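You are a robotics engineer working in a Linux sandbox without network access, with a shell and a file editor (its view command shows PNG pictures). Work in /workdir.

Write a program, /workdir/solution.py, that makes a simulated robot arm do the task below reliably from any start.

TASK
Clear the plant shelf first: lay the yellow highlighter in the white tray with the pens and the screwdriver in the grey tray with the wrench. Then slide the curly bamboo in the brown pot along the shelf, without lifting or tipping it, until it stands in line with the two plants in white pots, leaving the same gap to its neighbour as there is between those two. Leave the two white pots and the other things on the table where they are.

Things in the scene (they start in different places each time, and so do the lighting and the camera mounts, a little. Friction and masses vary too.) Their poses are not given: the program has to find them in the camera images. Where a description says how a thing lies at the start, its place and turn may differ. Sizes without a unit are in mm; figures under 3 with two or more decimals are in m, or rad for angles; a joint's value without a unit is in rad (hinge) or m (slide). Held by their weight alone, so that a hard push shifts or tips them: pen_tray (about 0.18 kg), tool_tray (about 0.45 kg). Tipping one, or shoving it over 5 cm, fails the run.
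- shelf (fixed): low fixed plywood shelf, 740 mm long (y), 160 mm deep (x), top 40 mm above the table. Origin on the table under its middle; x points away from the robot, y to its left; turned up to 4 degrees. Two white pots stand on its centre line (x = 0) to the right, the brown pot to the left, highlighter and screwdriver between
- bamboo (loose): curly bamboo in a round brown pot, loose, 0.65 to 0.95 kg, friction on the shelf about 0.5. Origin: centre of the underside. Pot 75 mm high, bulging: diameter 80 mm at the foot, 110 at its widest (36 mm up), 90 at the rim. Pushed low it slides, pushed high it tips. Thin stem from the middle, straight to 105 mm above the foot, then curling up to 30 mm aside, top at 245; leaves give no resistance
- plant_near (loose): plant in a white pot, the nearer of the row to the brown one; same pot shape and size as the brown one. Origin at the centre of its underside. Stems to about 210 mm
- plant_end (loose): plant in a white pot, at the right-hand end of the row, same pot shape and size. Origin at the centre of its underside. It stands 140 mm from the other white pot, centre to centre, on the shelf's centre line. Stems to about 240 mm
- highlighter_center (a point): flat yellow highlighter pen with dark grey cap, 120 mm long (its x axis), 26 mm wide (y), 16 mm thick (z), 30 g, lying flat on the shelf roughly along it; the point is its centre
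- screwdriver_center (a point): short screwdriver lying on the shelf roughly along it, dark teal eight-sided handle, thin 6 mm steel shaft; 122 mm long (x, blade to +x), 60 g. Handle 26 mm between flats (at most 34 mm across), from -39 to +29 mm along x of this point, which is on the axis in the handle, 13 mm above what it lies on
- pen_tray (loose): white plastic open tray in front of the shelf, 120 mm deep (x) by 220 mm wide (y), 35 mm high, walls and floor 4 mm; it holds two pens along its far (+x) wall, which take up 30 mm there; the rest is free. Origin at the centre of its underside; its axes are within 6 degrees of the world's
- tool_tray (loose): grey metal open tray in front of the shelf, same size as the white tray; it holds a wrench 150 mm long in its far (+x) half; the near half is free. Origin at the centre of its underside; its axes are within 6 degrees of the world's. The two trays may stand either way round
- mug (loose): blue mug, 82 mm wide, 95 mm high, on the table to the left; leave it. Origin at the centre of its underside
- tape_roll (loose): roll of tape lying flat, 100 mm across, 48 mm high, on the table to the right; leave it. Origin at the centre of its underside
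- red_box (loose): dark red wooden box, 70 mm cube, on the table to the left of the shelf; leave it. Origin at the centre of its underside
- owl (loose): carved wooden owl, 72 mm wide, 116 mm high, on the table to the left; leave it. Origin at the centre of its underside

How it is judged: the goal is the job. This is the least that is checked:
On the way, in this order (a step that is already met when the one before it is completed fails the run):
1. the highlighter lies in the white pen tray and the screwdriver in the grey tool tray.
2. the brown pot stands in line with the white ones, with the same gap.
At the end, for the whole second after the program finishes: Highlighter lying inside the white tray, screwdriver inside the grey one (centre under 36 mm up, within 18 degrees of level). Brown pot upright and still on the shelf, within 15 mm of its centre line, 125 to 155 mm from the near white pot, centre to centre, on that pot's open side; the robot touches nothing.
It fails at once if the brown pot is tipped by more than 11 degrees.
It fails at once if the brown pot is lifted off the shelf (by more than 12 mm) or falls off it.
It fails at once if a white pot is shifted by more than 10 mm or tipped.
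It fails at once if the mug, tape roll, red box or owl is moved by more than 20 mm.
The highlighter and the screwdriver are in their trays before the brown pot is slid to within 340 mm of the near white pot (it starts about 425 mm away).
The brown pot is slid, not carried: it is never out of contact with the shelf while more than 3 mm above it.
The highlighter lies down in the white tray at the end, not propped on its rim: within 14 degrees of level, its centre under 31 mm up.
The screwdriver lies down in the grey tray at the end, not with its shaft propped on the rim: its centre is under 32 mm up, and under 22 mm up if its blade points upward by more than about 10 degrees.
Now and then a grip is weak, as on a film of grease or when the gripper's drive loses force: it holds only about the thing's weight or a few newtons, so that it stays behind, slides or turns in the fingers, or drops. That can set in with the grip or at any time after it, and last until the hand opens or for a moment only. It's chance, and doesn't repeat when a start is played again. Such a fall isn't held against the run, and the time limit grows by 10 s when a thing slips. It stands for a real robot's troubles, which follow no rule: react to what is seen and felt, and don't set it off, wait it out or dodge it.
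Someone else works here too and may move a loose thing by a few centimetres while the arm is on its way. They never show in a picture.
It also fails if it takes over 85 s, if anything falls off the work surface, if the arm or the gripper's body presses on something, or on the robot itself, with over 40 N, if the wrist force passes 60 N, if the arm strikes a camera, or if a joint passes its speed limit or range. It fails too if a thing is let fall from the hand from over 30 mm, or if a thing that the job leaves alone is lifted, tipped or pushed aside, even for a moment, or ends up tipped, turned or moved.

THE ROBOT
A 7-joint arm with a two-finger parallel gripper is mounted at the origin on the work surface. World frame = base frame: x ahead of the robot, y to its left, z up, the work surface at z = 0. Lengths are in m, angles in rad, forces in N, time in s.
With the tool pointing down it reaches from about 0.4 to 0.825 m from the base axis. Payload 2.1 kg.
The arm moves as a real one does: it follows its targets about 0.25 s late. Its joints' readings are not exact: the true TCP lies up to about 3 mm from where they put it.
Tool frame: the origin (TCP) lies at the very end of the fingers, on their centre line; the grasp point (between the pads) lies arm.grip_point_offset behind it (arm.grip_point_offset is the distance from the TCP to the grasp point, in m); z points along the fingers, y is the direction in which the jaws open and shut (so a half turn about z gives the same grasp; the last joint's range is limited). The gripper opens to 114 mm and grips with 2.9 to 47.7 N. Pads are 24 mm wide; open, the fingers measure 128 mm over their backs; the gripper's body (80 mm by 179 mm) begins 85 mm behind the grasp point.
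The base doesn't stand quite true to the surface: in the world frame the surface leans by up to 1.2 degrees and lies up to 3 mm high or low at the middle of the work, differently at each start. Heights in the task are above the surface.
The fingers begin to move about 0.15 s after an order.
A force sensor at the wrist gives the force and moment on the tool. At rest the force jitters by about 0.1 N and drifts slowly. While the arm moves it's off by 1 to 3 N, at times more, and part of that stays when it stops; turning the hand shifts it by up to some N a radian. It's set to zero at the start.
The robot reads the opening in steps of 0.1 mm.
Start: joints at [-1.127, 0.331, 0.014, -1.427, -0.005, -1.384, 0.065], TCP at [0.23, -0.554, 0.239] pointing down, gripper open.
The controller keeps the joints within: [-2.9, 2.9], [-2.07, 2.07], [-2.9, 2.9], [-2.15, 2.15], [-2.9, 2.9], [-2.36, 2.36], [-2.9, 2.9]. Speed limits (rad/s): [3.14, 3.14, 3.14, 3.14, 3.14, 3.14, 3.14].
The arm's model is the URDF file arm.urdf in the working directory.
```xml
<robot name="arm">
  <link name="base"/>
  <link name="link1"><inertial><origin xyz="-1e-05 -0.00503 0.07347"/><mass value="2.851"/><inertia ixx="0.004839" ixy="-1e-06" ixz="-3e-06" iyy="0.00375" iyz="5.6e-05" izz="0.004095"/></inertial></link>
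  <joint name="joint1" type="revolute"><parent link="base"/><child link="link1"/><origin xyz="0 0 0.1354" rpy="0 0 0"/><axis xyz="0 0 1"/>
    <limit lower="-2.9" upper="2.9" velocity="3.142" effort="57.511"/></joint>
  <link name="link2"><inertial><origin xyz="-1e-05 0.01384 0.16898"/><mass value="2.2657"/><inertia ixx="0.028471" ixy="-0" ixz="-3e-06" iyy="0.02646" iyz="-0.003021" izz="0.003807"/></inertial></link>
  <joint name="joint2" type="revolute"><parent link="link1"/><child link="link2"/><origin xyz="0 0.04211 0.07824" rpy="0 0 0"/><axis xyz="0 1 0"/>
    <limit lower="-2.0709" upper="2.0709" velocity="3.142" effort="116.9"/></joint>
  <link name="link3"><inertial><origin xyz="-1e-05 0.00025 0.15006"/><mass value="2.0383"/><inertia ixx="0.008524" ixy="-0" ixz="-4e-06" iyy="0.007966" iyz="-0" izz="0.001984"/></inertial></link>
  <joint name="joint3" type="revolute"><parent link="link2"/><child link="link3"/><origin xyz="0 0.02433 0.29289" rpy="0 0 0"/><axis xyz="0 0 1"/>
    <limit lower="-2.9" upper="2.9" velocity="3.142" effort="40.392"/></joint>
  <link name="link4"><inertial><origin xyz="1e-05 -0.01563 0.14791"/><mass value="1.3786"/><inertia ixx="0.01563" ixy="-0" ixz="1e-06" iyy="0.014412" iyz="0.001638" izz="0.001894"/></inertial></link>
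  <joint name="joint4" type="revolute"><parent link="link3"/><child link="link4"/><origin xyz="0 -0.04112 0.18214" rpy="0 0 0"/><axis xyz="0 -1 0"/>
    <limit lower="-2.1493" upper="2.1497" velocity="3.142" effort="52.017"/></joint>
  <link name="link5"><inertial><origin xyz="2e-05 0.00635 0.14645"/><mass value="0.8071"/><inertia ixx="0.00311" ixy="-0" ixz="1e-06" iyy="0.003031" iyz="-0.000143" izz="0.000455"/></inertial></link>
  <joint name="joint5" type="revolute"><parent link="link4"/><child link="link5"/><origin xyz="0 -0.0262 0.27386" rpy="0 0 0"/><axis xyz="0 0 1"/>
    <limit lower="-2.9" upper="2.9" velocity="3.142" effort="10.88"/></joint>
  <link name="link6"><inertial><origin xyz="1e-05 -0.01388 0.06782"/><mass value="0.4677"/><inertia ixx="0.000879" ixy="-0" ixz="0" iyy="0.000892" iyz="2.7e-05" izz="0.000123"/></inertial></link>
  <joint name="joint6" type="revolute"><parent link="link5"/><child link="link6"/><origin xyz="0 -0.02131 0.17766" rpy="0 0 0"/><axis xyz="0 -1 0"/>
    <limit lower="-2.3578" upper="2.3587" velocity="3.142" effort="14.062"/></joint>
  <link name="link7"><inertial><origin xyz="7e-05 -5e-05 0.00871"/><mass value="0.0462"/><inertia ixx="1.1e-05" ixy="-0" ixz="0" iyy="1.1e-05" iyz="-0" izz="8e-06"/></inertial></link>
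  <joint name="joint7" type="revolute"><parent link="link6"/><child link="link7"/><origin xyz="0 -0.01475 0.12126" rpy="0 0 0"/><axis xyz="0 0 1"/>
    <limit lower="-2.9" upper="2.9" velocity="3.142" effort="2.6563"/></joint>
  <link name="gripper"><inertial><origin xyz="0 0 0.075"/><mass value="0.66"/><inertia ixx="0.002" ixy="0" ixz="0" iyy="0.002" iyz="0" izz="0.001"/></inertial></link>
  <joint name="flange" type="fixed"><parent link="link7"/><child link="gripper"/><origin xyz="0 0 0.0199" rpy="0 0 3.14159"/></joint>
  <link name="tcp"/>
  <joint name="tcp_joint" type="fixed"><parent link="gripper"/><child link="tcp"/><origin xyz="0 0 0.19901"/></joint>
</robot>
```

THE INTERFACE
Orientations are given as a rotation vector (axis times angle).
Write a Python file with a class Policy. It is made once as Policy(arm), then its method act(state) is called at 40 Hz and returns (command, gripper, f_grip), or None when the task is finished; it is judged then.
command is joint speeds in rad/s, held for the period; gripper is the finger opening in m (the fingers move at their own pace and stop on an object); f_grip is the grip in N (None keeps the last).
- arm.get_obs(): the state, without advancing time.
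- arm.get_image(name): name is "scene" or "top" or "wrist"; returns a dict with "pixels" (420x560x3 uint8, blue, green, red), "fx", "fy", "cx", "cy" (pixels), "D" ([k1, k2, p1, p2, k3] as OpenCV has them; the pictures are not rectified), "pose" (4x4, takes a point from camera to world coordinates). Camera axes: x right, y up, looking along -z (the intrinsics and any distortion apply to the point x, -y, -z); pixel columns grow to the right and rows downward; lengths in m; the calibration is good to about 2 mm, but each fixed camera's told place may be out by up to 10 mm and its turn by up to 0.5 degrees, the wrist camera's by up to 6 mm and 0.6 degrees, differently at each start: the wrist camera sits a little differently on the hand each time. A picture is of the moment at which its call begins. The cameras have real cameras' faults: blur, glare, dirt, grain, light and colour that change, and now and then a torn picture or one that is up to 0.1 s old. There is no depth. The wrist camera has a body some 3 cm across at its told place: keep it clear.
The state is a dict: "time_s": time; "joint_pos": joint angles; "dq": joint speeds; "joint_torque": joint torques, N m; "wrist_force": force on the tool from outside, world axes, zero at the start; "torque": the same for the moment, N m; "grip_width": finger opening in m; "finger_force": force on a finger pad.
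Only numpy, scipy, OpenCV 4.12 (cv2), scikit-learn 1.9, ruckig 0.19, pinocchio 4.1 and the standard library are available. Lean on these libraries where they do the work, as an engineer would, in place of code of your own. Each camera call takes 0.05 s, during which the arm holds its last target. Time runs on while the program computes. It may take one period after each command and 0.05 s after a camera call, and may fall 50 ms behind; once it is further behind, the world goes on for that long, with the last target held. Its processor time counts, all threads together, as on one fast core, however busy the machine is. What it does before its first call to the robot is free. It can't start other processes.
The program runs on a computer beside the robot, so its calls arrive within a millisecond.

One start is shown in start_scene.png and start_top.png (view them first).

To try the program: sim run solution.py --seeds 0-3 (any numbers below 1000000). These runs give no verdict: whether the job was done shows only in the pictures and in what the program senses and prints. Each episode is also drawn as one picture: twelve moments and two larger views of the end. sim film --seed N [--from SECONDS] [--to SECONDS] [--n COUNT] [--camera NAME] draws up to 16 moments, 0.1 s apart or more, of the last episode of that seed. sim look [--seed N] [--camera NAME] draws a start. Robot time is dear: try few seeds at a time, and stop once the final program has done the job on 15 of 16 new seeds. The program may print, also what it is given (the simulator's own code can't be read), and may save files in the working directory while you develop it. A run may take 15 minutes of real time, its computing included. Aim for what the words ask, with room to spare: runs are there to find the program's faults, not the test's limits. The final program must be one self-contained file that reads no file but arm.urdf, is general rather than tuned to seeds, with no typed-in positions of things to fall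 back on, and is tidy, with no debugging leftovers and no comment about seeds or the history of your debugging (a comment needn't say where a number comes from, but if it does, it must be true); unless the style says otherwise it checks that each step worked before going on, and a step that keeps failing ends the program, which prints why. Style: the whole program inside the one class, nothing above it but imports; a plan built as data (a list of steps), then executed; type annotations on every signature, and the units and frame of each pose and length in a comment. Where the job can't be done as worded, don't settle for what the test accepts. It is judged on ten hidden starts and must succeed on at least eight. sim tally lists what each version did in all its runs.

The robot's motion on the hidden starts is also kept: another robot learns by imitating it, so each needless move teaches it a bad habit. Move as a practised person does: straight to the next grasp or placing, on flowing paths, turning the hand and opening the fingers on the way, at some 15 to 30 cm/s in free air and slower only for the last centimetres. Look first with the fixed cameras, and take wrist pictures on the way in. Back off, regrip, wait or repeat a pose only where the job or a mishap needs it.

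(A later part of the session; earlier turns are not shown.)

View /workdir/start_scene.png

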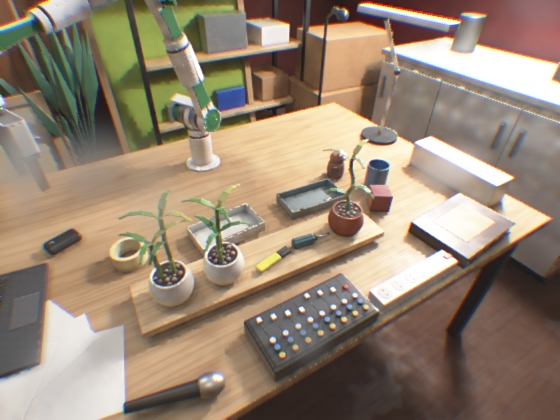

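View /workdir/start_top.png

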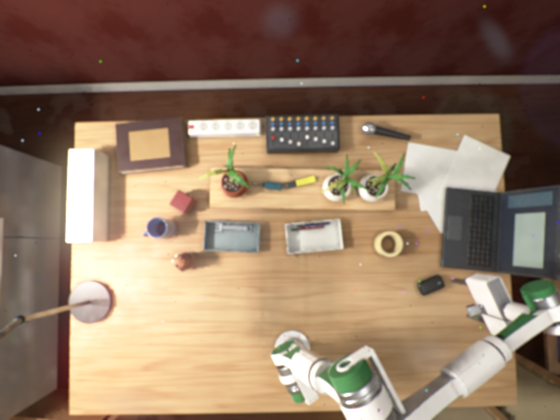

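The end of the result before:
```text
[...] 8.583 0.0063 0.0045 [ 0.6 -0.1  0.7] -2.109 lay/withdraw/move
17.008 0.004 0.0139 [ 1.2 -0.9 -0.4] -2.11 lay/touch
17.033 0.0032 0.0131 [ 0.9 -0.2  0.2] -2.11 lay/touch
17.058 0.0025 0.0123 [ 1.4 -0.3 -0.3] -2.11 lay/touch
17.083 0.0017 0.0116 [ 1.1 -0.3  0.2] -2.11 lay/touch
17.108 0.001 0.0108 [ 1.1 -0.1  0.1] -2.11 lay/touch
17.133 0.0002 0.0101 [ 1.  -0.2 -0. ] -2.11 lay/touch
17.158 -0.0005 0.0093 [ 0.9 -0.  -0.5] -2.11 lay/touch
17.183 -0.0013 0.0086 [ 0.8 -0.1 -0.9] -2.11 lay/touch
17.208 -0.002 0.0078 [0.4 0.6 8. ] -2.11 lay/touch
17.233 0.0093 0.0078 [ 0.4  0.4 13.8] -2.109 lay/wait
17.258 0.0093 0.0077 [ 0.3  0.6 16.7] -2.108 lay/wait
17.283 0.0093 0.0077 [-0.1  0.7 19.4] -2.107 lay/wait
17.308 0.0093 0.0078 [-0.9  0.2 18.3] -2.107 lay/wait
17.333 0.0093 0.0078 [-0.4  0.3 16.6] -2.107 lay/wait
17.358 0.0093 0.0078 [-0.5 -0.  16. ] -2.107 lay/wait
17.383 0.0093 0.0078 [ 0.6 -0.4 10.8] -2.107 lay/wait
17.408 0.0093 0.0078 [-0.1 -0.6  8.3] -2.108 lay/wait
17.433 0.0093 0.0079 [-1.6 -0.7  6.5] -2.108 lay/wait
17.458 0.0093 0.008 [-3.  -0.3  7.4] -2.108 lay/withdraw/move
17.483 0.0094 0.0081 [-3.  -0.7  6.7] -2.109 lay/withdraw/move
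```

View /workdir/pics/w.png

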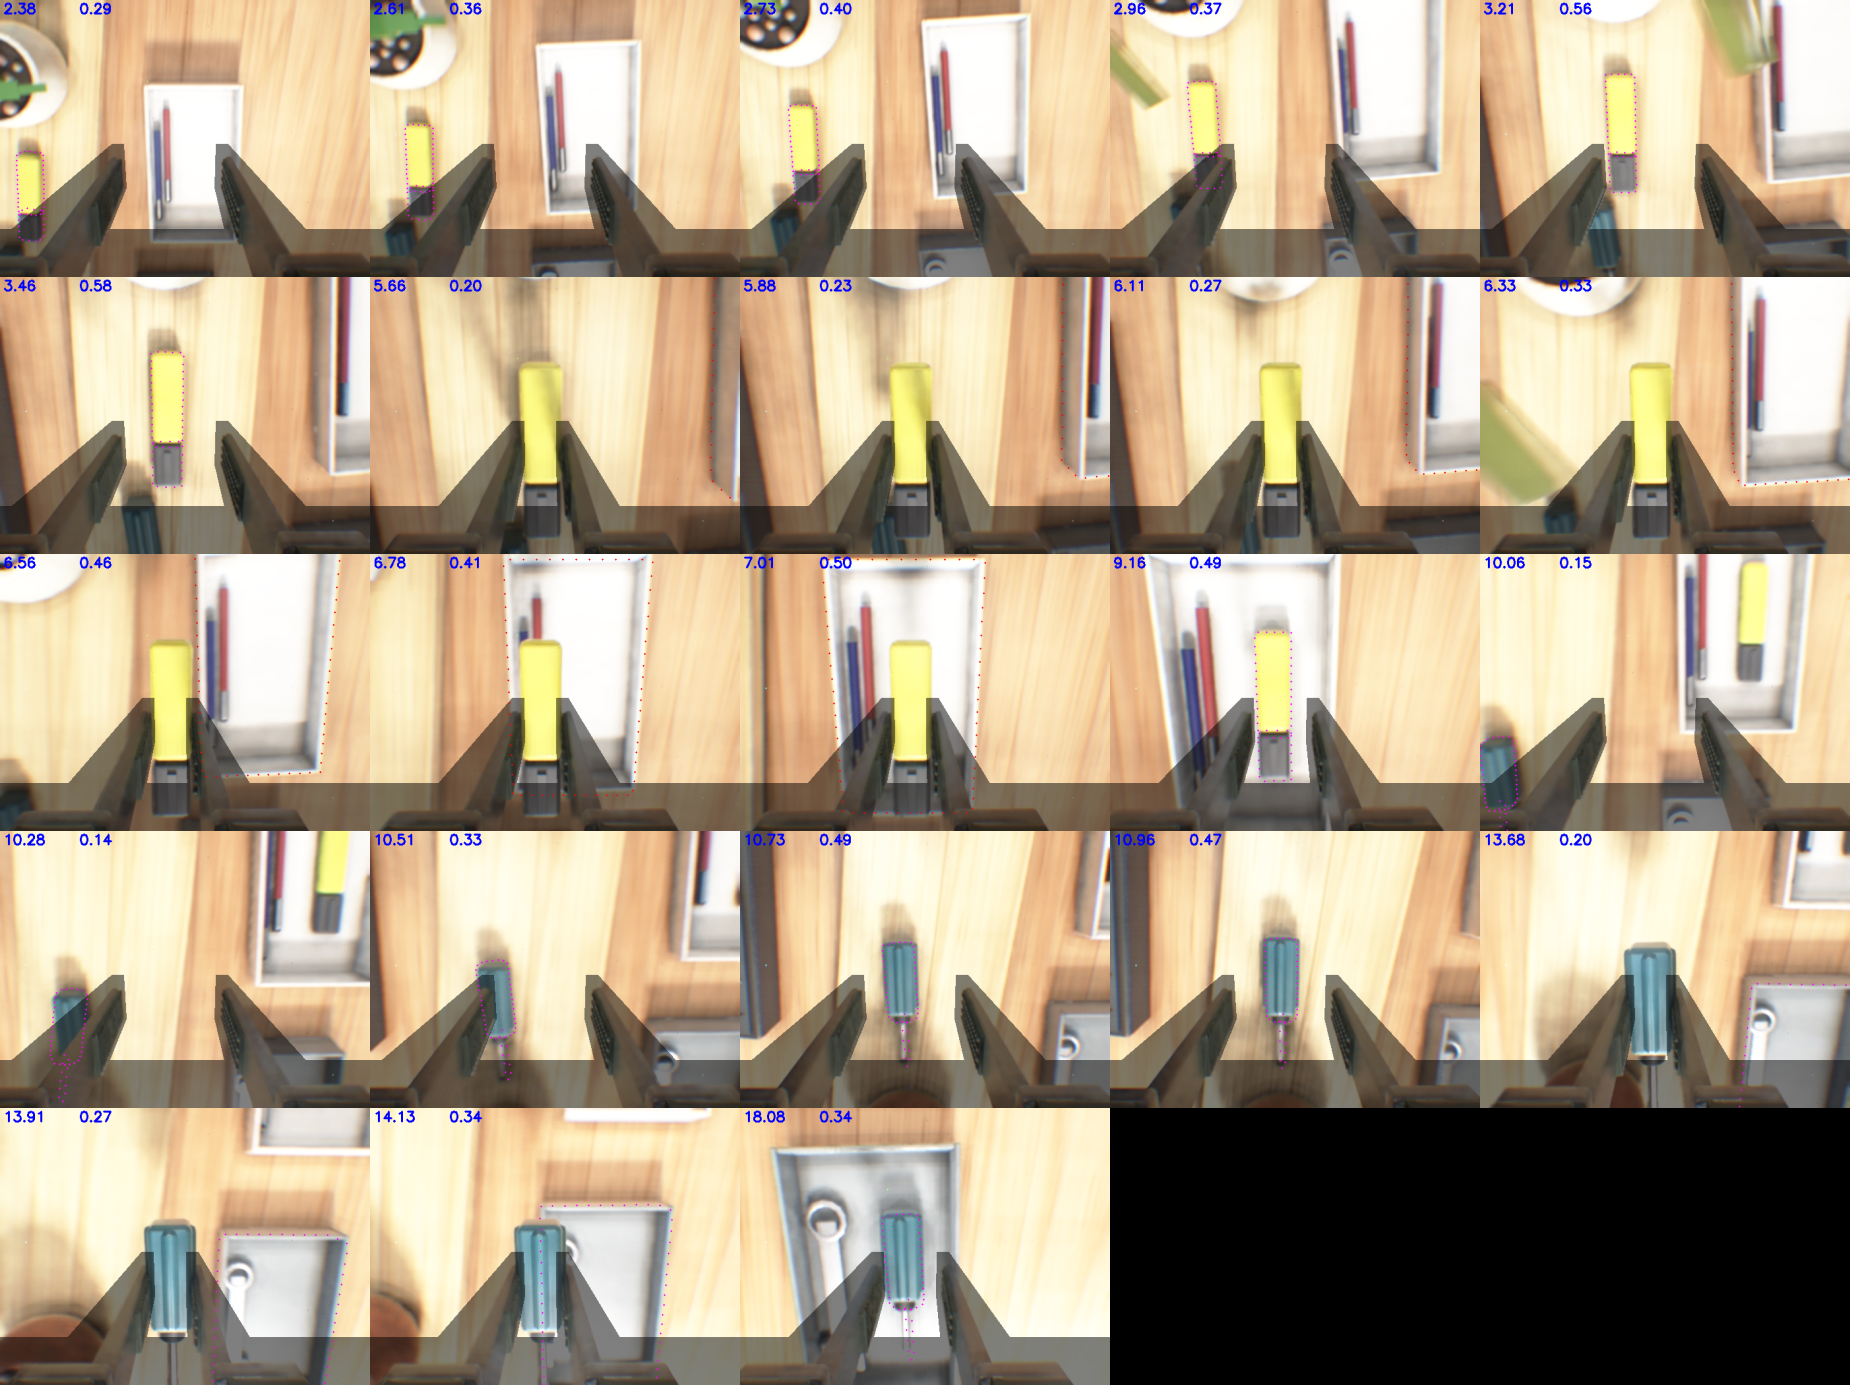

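```bash
cd /workdir; python - <<'E'
import pickle,glob,numpy as np
np.set_printoptions(precision=4,suppress=True,linewidth=170)
R=pickle.load(open(sorted(glob.glob('data/r_*'))[-1],'rb'))
n=np.array([-1.127, 0.331, 0.014, -1.427, -0.005, -1.384, 0.065])
for l in R['L'][:8]: print(l['st']['time_s'],l['st']['joint_pos']-n, l['r'][0])
q=R['L'][1]['st']['joint_pos'].copy()
for l in R['L'][:-1]:
    if 24.1<l['st']['time_s']<24.2 or 5.0<l['st']['time_s']<5.06: print(l['st']['joint_pos']-q,l['act']-l['plan'])
    q+=l['r'][0]*.025
print(R['L'][1]['st']['joint_pos']-n)
from v import D
for d in D: print(d['st']['joint_pos']-n)
E
```

```text
0.0 [ 0.0014  0.0037  0.0034 -0.0003  0.0049  0.0004  0.0012] [0. 0. 0. 0. 0. 0. 0.]
0.4333 [ 0.0015  0.0038  0.0034 -0.0003  0.005   0.0003  0.0012] [ 0.1432 -0.0031 -0.0138 -0.0331 -0.2137  0.0186  0.1835]
0.4583 [ 0.0015  0.0038  0.0034 -0.0003  0.005   0.0003  0.0012] [ 0.0101  0.0021 -0.0135  0.0023  0.0045 -0.0001 -0.0035]
0.4833 [ 0.0016  0.0038  0.0034 -0.0002  0.005   0.0003  0.0012] [ 0.0362 -0.0076 -0.0133 -0.0376  0.0046  0.0319  0.0527]
0.5083 [ 0.0016  0.0037  0.0034 -0.0002  0.005   0.0003  0.0012] [ 0.061  -0.0166 -0.013  -0.0688  0.0049  0.0541  0.1059]
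0.5333 [ 0.0016  0.0038  0.0034 -0.0002  0.0046  0.0003  0.0011] [ 0.0941 -0.031  -0.0128 -0.0995  0.0053  0.0706  0.1766]
0.5583 [ 0.0016  0.0037  0.0033 -0.0002  0.0035  0.0003  0.0015] [ 0.1354 -0.0503 -0.0125 -0.129   0.0058  0.0807  0.2566]
0.5833 [ 0.0017  0.0037  0.0033 -0.0002  0.0025  0.0003  0.0021] [ 0.1803 -0.0712 -0.0122 -0.1573  0.0063  0.0881  0.3312]
[-0.0012  0.001  -0.0038 -0.003  -0.0055  0.0065 -0.0005] [-0.0004 -0.0047 -0.0014 -0.001   0.0069]
[-0.0011  0.001  -0.0038 -0.0031 -0.0054  0.0062 -0.0005] [-0.0006 -0.0047 -0.0014 -0.001   0.0068]
[-0.0011  0.0009 -0.0038 -0.0031 -0.0054  0.0057 -0.0005] [-0.0007 -0.0046 -0.0014 -0.001   0.0067]
[-0.0004 -0.0043 -0.0035  0.0004 -0.0045 -0.0004  0.0005] [ 0.0012 -0.0031  0.0041 -0.0012  0.0044]
[-0.0004 -0.0043 -0.0035  0.0004 -0.0045 -0.0004  0.0006] [ 0.0012 -0.0031  0.0041 -0.0012  0.0044]
[-0.0004 -0.0043 -0.0035  0.0003 -0.0045 -0.0004  0.0006] [ 0.0012 -0.0031  0.0041 -0.0012  0.0044]
[-0.0005 -0.0043 -0.0034  0.0003 -0.0045 -0.0003  0.0006] [ 0.0012 -0.0031  0.0041 -0.0012  0.0043]
[ 0.0015  0.0038  0.0034 -0.0003  0.005   0.0003  0.0012]
[ 0.0014  0.0037  0.0034 -0.0003  0.0049  0.0004  0.0012]
[ 0.0017  0.0038  0.0034 -0.0003  0.005   0.0005  0.0016]
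[ 0.0015  0.0038  0.0034 -0.0045  0.0004  0.0037  0.0028]
[-0.0011 -0.0004  0.003  -0.0045  0.0049  0.0037 -0.0001]
[-0.0013  0.0037  0.0031 -0.0044  0.0049  0.0005 -0.0011]
[ 0.0011 -0.0004  0.0033 -0.0045  0.0051  0.0004  0.0012]
[-0.0018  0.0037  0.0029 -0.0003  0.0044  0.0034 -0.0005]
[ 0.0016  0.0037  0.0034 -0.0045  0.0048  0.0004  0.0019]
[-0.0016 -0.0004  0.003  -0.0045  0.0046  0.0004  0.    ]
[-0.0018  0.0037  0.0027 -0.0044  0.0046  0.0036 -0.0017]
[ 0.0005  0.0038  0.0033 -0.0003  0.005   0.0037  0.0012]
[-0.0016 -0.0004  0.0031 -0.0045  0.0049  0.0006 -0.0004]
```

```bash
cd /workdir; cat > lag.py <<'E'
import pickle,glob,numpy as np,sys
from scipy.optimize import least_squares
from scipy.signal import lfilter
np.set_printoptions(precision=4,suppress=True,linewidth=170)
n=np.array([-1.127, 0.331, 0.014, -1.427, -0.005, -1.384, 0.065])
for f in sorted(glob.glob('data/r_*'))[-int(sys.argv[1]):]:
  L=pickle.load(open(f,'rb'))['L'][:-1]
  t=np.array([l['st']['time_s'] for l in L]);Q=np.array([l['st']['joint_pos'] for l in L]);C=np.cumsum([l['r'][0]*.025 for l in L],0)
  C=np.vstack([C[:1]*0,C[:-1]]);T=np.arange(0,t[-1],.005);idx=np.searchsorted(t,T)
  U=np.stack([np.interp(T,np.c_[np.r_[-1,t[1:]-.025],t].ravel(),np.c_[np.r_[0,C[:-1,j]],C[:,j]].ravel()) for j in range(7)],1)
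  def res(p):
    y=U
    for tau in p[:2]: a=np.exp(-.005/tau);y=lfilter([1-a],[1,-a],y,axis=0)
    return Q-n-np.stack([np.interp(t-p[2],T,y[:,j]) for j in range(7)],1)
  r=least_squares(lambda p:(lambda e:(e-np.median(e,0)).ravel())(res(p)),[.15,.05,.05],bounds=(.001,1),loss='soft_l1',f_scale=.002)
  e=res(r.x);print(r.x,'off',np.median(e,0),'sd',e.std(0),'first',Q[0]-n)
  if len(sys.argv)>2: print(np.c_[t,e*1000][::25].round(1))
E
python lag.py 1 v
```

```text
[0.1074 0.0976 0.0407] off [ 0.0003 -0.0008 -0.0002 -0.0002  0.0004  0.0003  0.0004] sd [0.0014 0.002  0.0017 0.002  0.0009 0.0028 0.0027] first [ 0.0014  0.0037  0.0034 -0.0003  0.0049  0.0004  0.0012]
[[  0.    1.4   3.7   3.4  -0.3   4.9   0.4   1.2]
 [  1.   -0.3   0.7   0.9   1.5   1.5   0.4   1.5]
 [  1.7   3.2   0.5   1.9   2.7   0.6  -0.3   5.9]
 [  2.3   3.   -3.2   2.    2.9   0.9  -0.8   5.8]
 [  3.1   1.8  -2.6   2.6  -1.4   2.    0.3   3.8]
 [  3.8   0.1  -0.8  -0.    0.6   0.5  -0.1   0.5]
 [  4.5   0.2  -0.3  -0.1  -0.3   0.1   0.5   0.2]
 [  5.1   0.5   3.4  -0.5  -2.6  -0.2   3.3   0.6]
 [  5.8   0.3  -1.5  -0.3   0.7   0.4  -1.2   0.3]
 [  6.6   0.6  -3.3  -0.3   1.6   0.4  -5.   -4.8]
 [  7.3  -0.6  -5.4  -0.4   3.    0.7  -5.4  -5.6]
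 [  7.9   1.   -0.3  -0.3  -0.1   0.5   0.3  -0.4]
 [  8.6  -2.5   1.1   0.5   0.5  -1.2  -0.4   0.4]
 [  9.2   0.2  -1.7  -0.1  -2.5   0.4  -1.3   0.3]
 [  9.9   2.1  -2.5  -0.7  -0.3   0.7  -1.1   1. ]
 [ 10.6   2.5  -3.3  -0.   -2.    0.9   6.2   7.7]
 [ 11.4  -0.1  -0.1  -0.2   0.3   0.6   0.5   0.4]
 [ 12.    0.2  -0.3  -0.3  -0.1   0.4   0.3   0.1]
 [ 12.6   0.5   3.1  -0.2  -3.6   0.1   0.1   1.2]
 [ 13.2   0.1  -2.   -0.    0.2   0.3   0.3  -0.1]
 [ 14.    0.7  -3.3   0.    2.    0.7  -5.7   0.7]
 [ 14.6  -0.3  -1.1   0.1   1.8   0.6  -2.5  -0.5]
 [ 15.3   0.1  -0.5   0.   -0.2   0.5   0.5   0.2]
 [ 15.9   0.4  -0.1   0.1  -0.3   0.2   0.5   0.6]
 [ 16.5   0.9  -0.    0.2  -0.2   0.4   3.3   0.2]
 [ 17.1  -1.4  -0.1  -0.1  -0.1   0.5   0.8   0.1]
 [ 17.8  -0.6   2.1  -0.   -0.6   0.8   1.5  -3. ]
 [ 18.5  -1.2  -2.4 -10.4  -4.6  -0.6  -5.6   5. ]
 [ 19.3   0.3  -4.3  -1.5  -3.7   2.9   3.3   2.9]
 [ 20.1   2.1  -4.4  -3.2  -3.7   2.4   3.4   1.1]
 [ 20.8   2.5   3.5   0.    0.3   0.8   0.7   0.7]
 [ 21.5  -0.7  -1.    1.8  -1.3   0.3   1.5  -1.8]
 [ 22.3  -0.6  -0.8  -0.2  -1.1   0.3   1.   -0.2]
 [ 23.1  -0.5  -0.8  -0.6  -0.7   0.1   0.8  -0.2]
 [ 23.8   0.5  -0.5  -0.9   0.    0.5   0.1   0.5]
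 [ 24.4   0.2  -0.5   0.1  -0.6   0.2   1.1   1.8]]
```

```bash
cd /workdir; cat > ed.py <<'E'
def edit(pairs,f='solution.py'):
    s=open(f).read()
    for a,b in pairs:
        assert s.count(a)==1,(s.count(a),a)
        s=s.replace(a,b)
    open(f,'w').write(s)
E
python - <<'E'
from ed import edit
edit([
('''            inner = state["grip_width"] / 2 - 0.002
''','''            inner = state["grip_width"] / 2 - 0.001
'''),
('''for x in (-0.016, 0.016)
                      for y, z in ((0, 0.002), (0.008, 0.002), (0, -0.095), (0.022, -0.095))]
            carriage = list(product((-0.04, 0.017), (0, 0.09), (-0.092,)))''','''for x in (-0.014, 0.014)
                      for y, z in ((0, 0.001), (0.007, 0.001), (0, -0.095), (0.014, -0.095))]
            carriage = list(product((-0.04, 0.011), (inner, 0.09), (-0.092,)))'''),
('score: float  # mean contrast along the outline, at most 1','score: float  # mean contrast along the part of the outline that is in view, at most 1'),
('return self.Match(pose, float(score[best]), float(seen[best]))','return self.Match(pose, float(score[best] / max(seen[best], 0.5)), float(seen[best]))'),
('if found.seen < 0.6 or found.score < self.MIN_SCORE:','if found.seen < (0.7 if name in self.TRAY_OF else 0.45) or found.score < self.MIN_SCORE:'),
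('''    JOINT_SPEED =''','''    START_JOINTS = np.array([-1.127, 0.331, 0.014, -1.427, -0.005, -1.384, 0.065])  # rad
    JOINT_SPEED ='''),
('''        self.joints = np.zeros(7)  # rad''','''        self.joints = self.START_JOINTS.copy()  # rad'''),
('''        yield np.zeros(7), self.opening, self.grip
        # The arm has settled on the controller's target by now, so its readings give that target.
        self.joints = np.array(self.state["joint_pos"])
        self.halt(self.actual())
''','''        yield self.tick(self.planned(), self.FREE_SPEED)
'''),
('''    def execute(self) -> Motion:
''','''    def execute(self) -> Motion:
        # The controller's first target is the stated start; the readings are a few mrad off that.
        if np.abs(self.state["joint_pos"] - self.joints).max() > 0.015:
            self.joints = np.array(self.state["joint_pos"])
        self.halt(self.hand_pose(self.forward(self.joints)))
'''),
('''        self.forces: list[np.ndarray] = []  # N, world, one reading per period
''','''        self.history: deque[dict[str, Any]] = deque(maxlen=20)  # the last periods' states
'''),
('from collections.abc','from collections import deque\nfrom collections.abc'),
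('''        self.forces.append(np.asarray(state["wrist_force"]))
''','''        self.history.append(state)
'''),
('''            rise = self.forces[-1][2] - np.median(self.forces[-20:-3], axis=0)[2]
''','''            rise = self.state["wrist_force"][2] - np.median([past["wrist_force"][2] for past in self.history])
'''),
('0.28, 0.16, 0.03, 0.12','0.28, 0.16, 0.024, 0.13'),
('SLOW_ZONE = 0.012','SLOW_ZONE = 0.009'),
('BUMP_FORCE = 3.0, 25.0','BUMP_FORCE = 3.0, 30.0'),
('margin = min(0.035, self','margin = min(0.025, self'),
('''    def move(self, goal: Callable[[], np.ndarray], speed: float, within: float = 0.0005,
             watch: Callable[[], None] | None = None, sink: float | None = None) -> Motion:
        """Heads for a hand pose that `watch` may revise, and hands over `within` (m) short of it."""
        while np.linalg.norm(((target := goal()) - self.planned()) * [1, 1, 1, 0.1, 0.1]) > within:
            self.check_hand()
            due = watch is not None and self.state["time_s"] + self.PERIOD >= self.next_look
            yield self.tick(target, speed, sink, lead=int(due))
            if due:
                watch()
''','''    def advance(self, goal: np.ndarray, speed: float, watch: Callable[[], None] | None = None,
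                sink: float | None = None) -> Motion:
        """One guarded period toward a hand pose, then a call of `watch` if a picture is due."""
        self.check_hand()
        due = watch is not None and self.state["time_s"] + self.PERIOD >= self.next_look
        yield self.tick(goal, speed, sink, lead=int(due))
        if due:
            watch()

    def move(self, goal: Callable[[], np.ndarray], speed: float, within: float = 0.0005,
             watch: Callable[[], None] | None = None) -> Motion:
        """Heads for a hand pose that `watch` may revise, and hands over `within` (m) short of it."""
        while np.linalg.norm(((target := goal()) - self.planned()) * [1, 1, 1, 0.1, 0.1]) > within:
            yield from self.advance(target, speed, watch)
'''),
('''        yield from self.move(funnel, self.FREE_SPEED, 0.004, watch, self.DESCENT_SPEED)
''','''        while self.planned()[2] > contact()[2] + slow_zone + 0.004:
            yield from self.advance(funnel(), self.FREE_SPEED, watch, self.DESCENT_SPEED)
'''),
('''            yield self.tick(goal, self.DESCENT_SPEED, self.TOUCH_SPEED)
            self.check_hand()
''','''            yield from self.advance(goal, self.DESCENT_SPEED, sink=self.TOUCH_SPEED)
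'''),
('''    def touch(self, name: str, contact: Callable[[], np.ndarray], depth: float) -> Generator[Command, None, bool]:
        """Sinks until something is felt, or to `depth` (m) past a contact pose; says whether it was felt."""
        bottom, heights = contact()[2] - depth, [self.actual()[2]]
        goal, deadline = np.r_[contact()[:2], bottom - 0.008, contact()[3:]], self.state["time_s"] + 4.0
''','''    def touch(self, contact: np.ndarray) -> Generator[Command, None, bool]:
        """Sinks until something is felt, or to a little below a hand pose; says whether it was felt."""
        bottom, heights = contact[2] - 0.013, [self.actual()[2]]
        goal, deadline = np.r_[contact[:2], bottom - 0.008, contact[3:]], self.state["time_s"] + 4.0
'''),
('self.touch(item, lambda: hand.copy(), self.SLOW_ZONE)','self.touch(hand)'),
('''        yield from self.touch(tray, lambda: flat.copy(), self.SLOW_ZONE)''','''        yield from self.touch(flat)'''),
('''self.wait(lambda: self.state["finger_force"] > 0.6 * self.GRIP or self.state["grip_width"] < 0.01, 0.9)''',
 '''self.wait(lambda: self.history[-2]["grip_width"] - 0.0005 < self.state["grip_width"] < 0.032, 0.9)'''),
('''        yield from self.move(lambda: pushing(self.row_place() + np.median(offsets[-5:], axis=0), start[3]),
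                             self.PUSH_SPEED, watch=watch_push)
        yield from self.arrive(0.001)
''','''        yield from self.move(finish, self.PUSH_SPEED, 0.025, watch_push)
        deadline = self.state["time_s"] + 2.0
        while np.hypot(*(finish() - self.actual())[:2]) > 0.0015 and self.state["time_s"] < deadline:
            yield from self.advance(finish(), self.PUSH_SPEED / 2, watch_push)
'''),
('''        def watch() -> None:
            self.spot_bamboo(0.06)
''','''        def finish() -> np.ndarray:
            return pushing(self.row_place() + np.median(offsets[-3:], axis=0), start[3])

        def watch() -> None:
            self.spot_bamboo(0.06)
'''),
])
E
cat > t3.py <<'E'
# in-hand tracking on saved pictures
import sys,pickle,glob,numpy as np
from solution import Policy
np.set_printoptions(precision=3,suppress=True,linewidth=170)
R=pickle.load(open(sorted(glob.glob('data/r_*'))[-1],'rb'))
class A:
    def get_obs(s): return s.st
    def get_image(s,n): return s.im
a=A();P=Policy(a);m0=P.match
def mm(*x):
    r=m0(*x);print('   ',r.pose,round(r.score,2),round(r.seen,2),end='');return r
P.match=mm
for i,n,p,s,se,k in R['M']:
    if k!='hand': continue
    v=R['V'][i];l=min(R['L'],key=lambda l:abs(l['st']['time_s']-v['t']+.05));a.st=l['st'];T=np.eye(4);T[:3,:3]=v['axes'].T*[1,-1,-1];T[:3,3]=v['eye'];K=v['matrix']
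    a.im=dict(pixels=v['pixels'][...,:3].copy(),fx=K[0,0],fy=K[1,1],cx=K[0,2],cy=K[1,2],D=v['distortion'],pose=T)
    w=P.look('wrist');P.hold=P.Hold(n,p[3],p[4],p[2]);P.track_in_hand(w);print(n,P.hold.slide,P.hold.pitch)
E
python t3.py
```

```text
    [ 0.629 -0.095  0.066  1.541  0.3  ] 0.48 0.57highlighter 0.003939314091603554 0.2999999999999998
    [ 0.631 -0.097  0.103  1.543 -0.45 ] 0.56 0.48highlighter 0.0019992306829639994 -0.44999999999999996
    [ 0.614 -0.099  0.129  1.558  0.   ] 0.57 0.54highlighter 0.0059733086411466315 0.0
    [ 0.568 -0.112  0.128  1.58   0.   ] 0.61 0.52highlighter 0.004018500131193308 0.0
    [ 0.509 -0.126  0.119  1.607 -0.45 ] 0.63 0.5highlighter 0.00207079140906338 -0.44999999999999996
    [ 0.454 -0.136  0.108  1.636  0.   ] 0.59 0.54highlighter 0.004121877895298834 0.0
    [ 0.42  -0.146  0.086  1.648 -0.3  ] 0.56 0.54highlighter 0.00414290712806269 -0.30000000000000004
    [0.594 0.024 0.138 1.669 0.75 ] 0.47 0.63screwdriver -0.007765906730049849 0.75
    [0.541 0.029 0.13  1.664 1.2  ] 0.43 0.75screwdriver -0.02588706583193065 1.1999999999999997
    [0.486 0.074 0.12  1.656 0.75 ] 0.48 0.63screwdriver -0.005807287744266599 0.75
```

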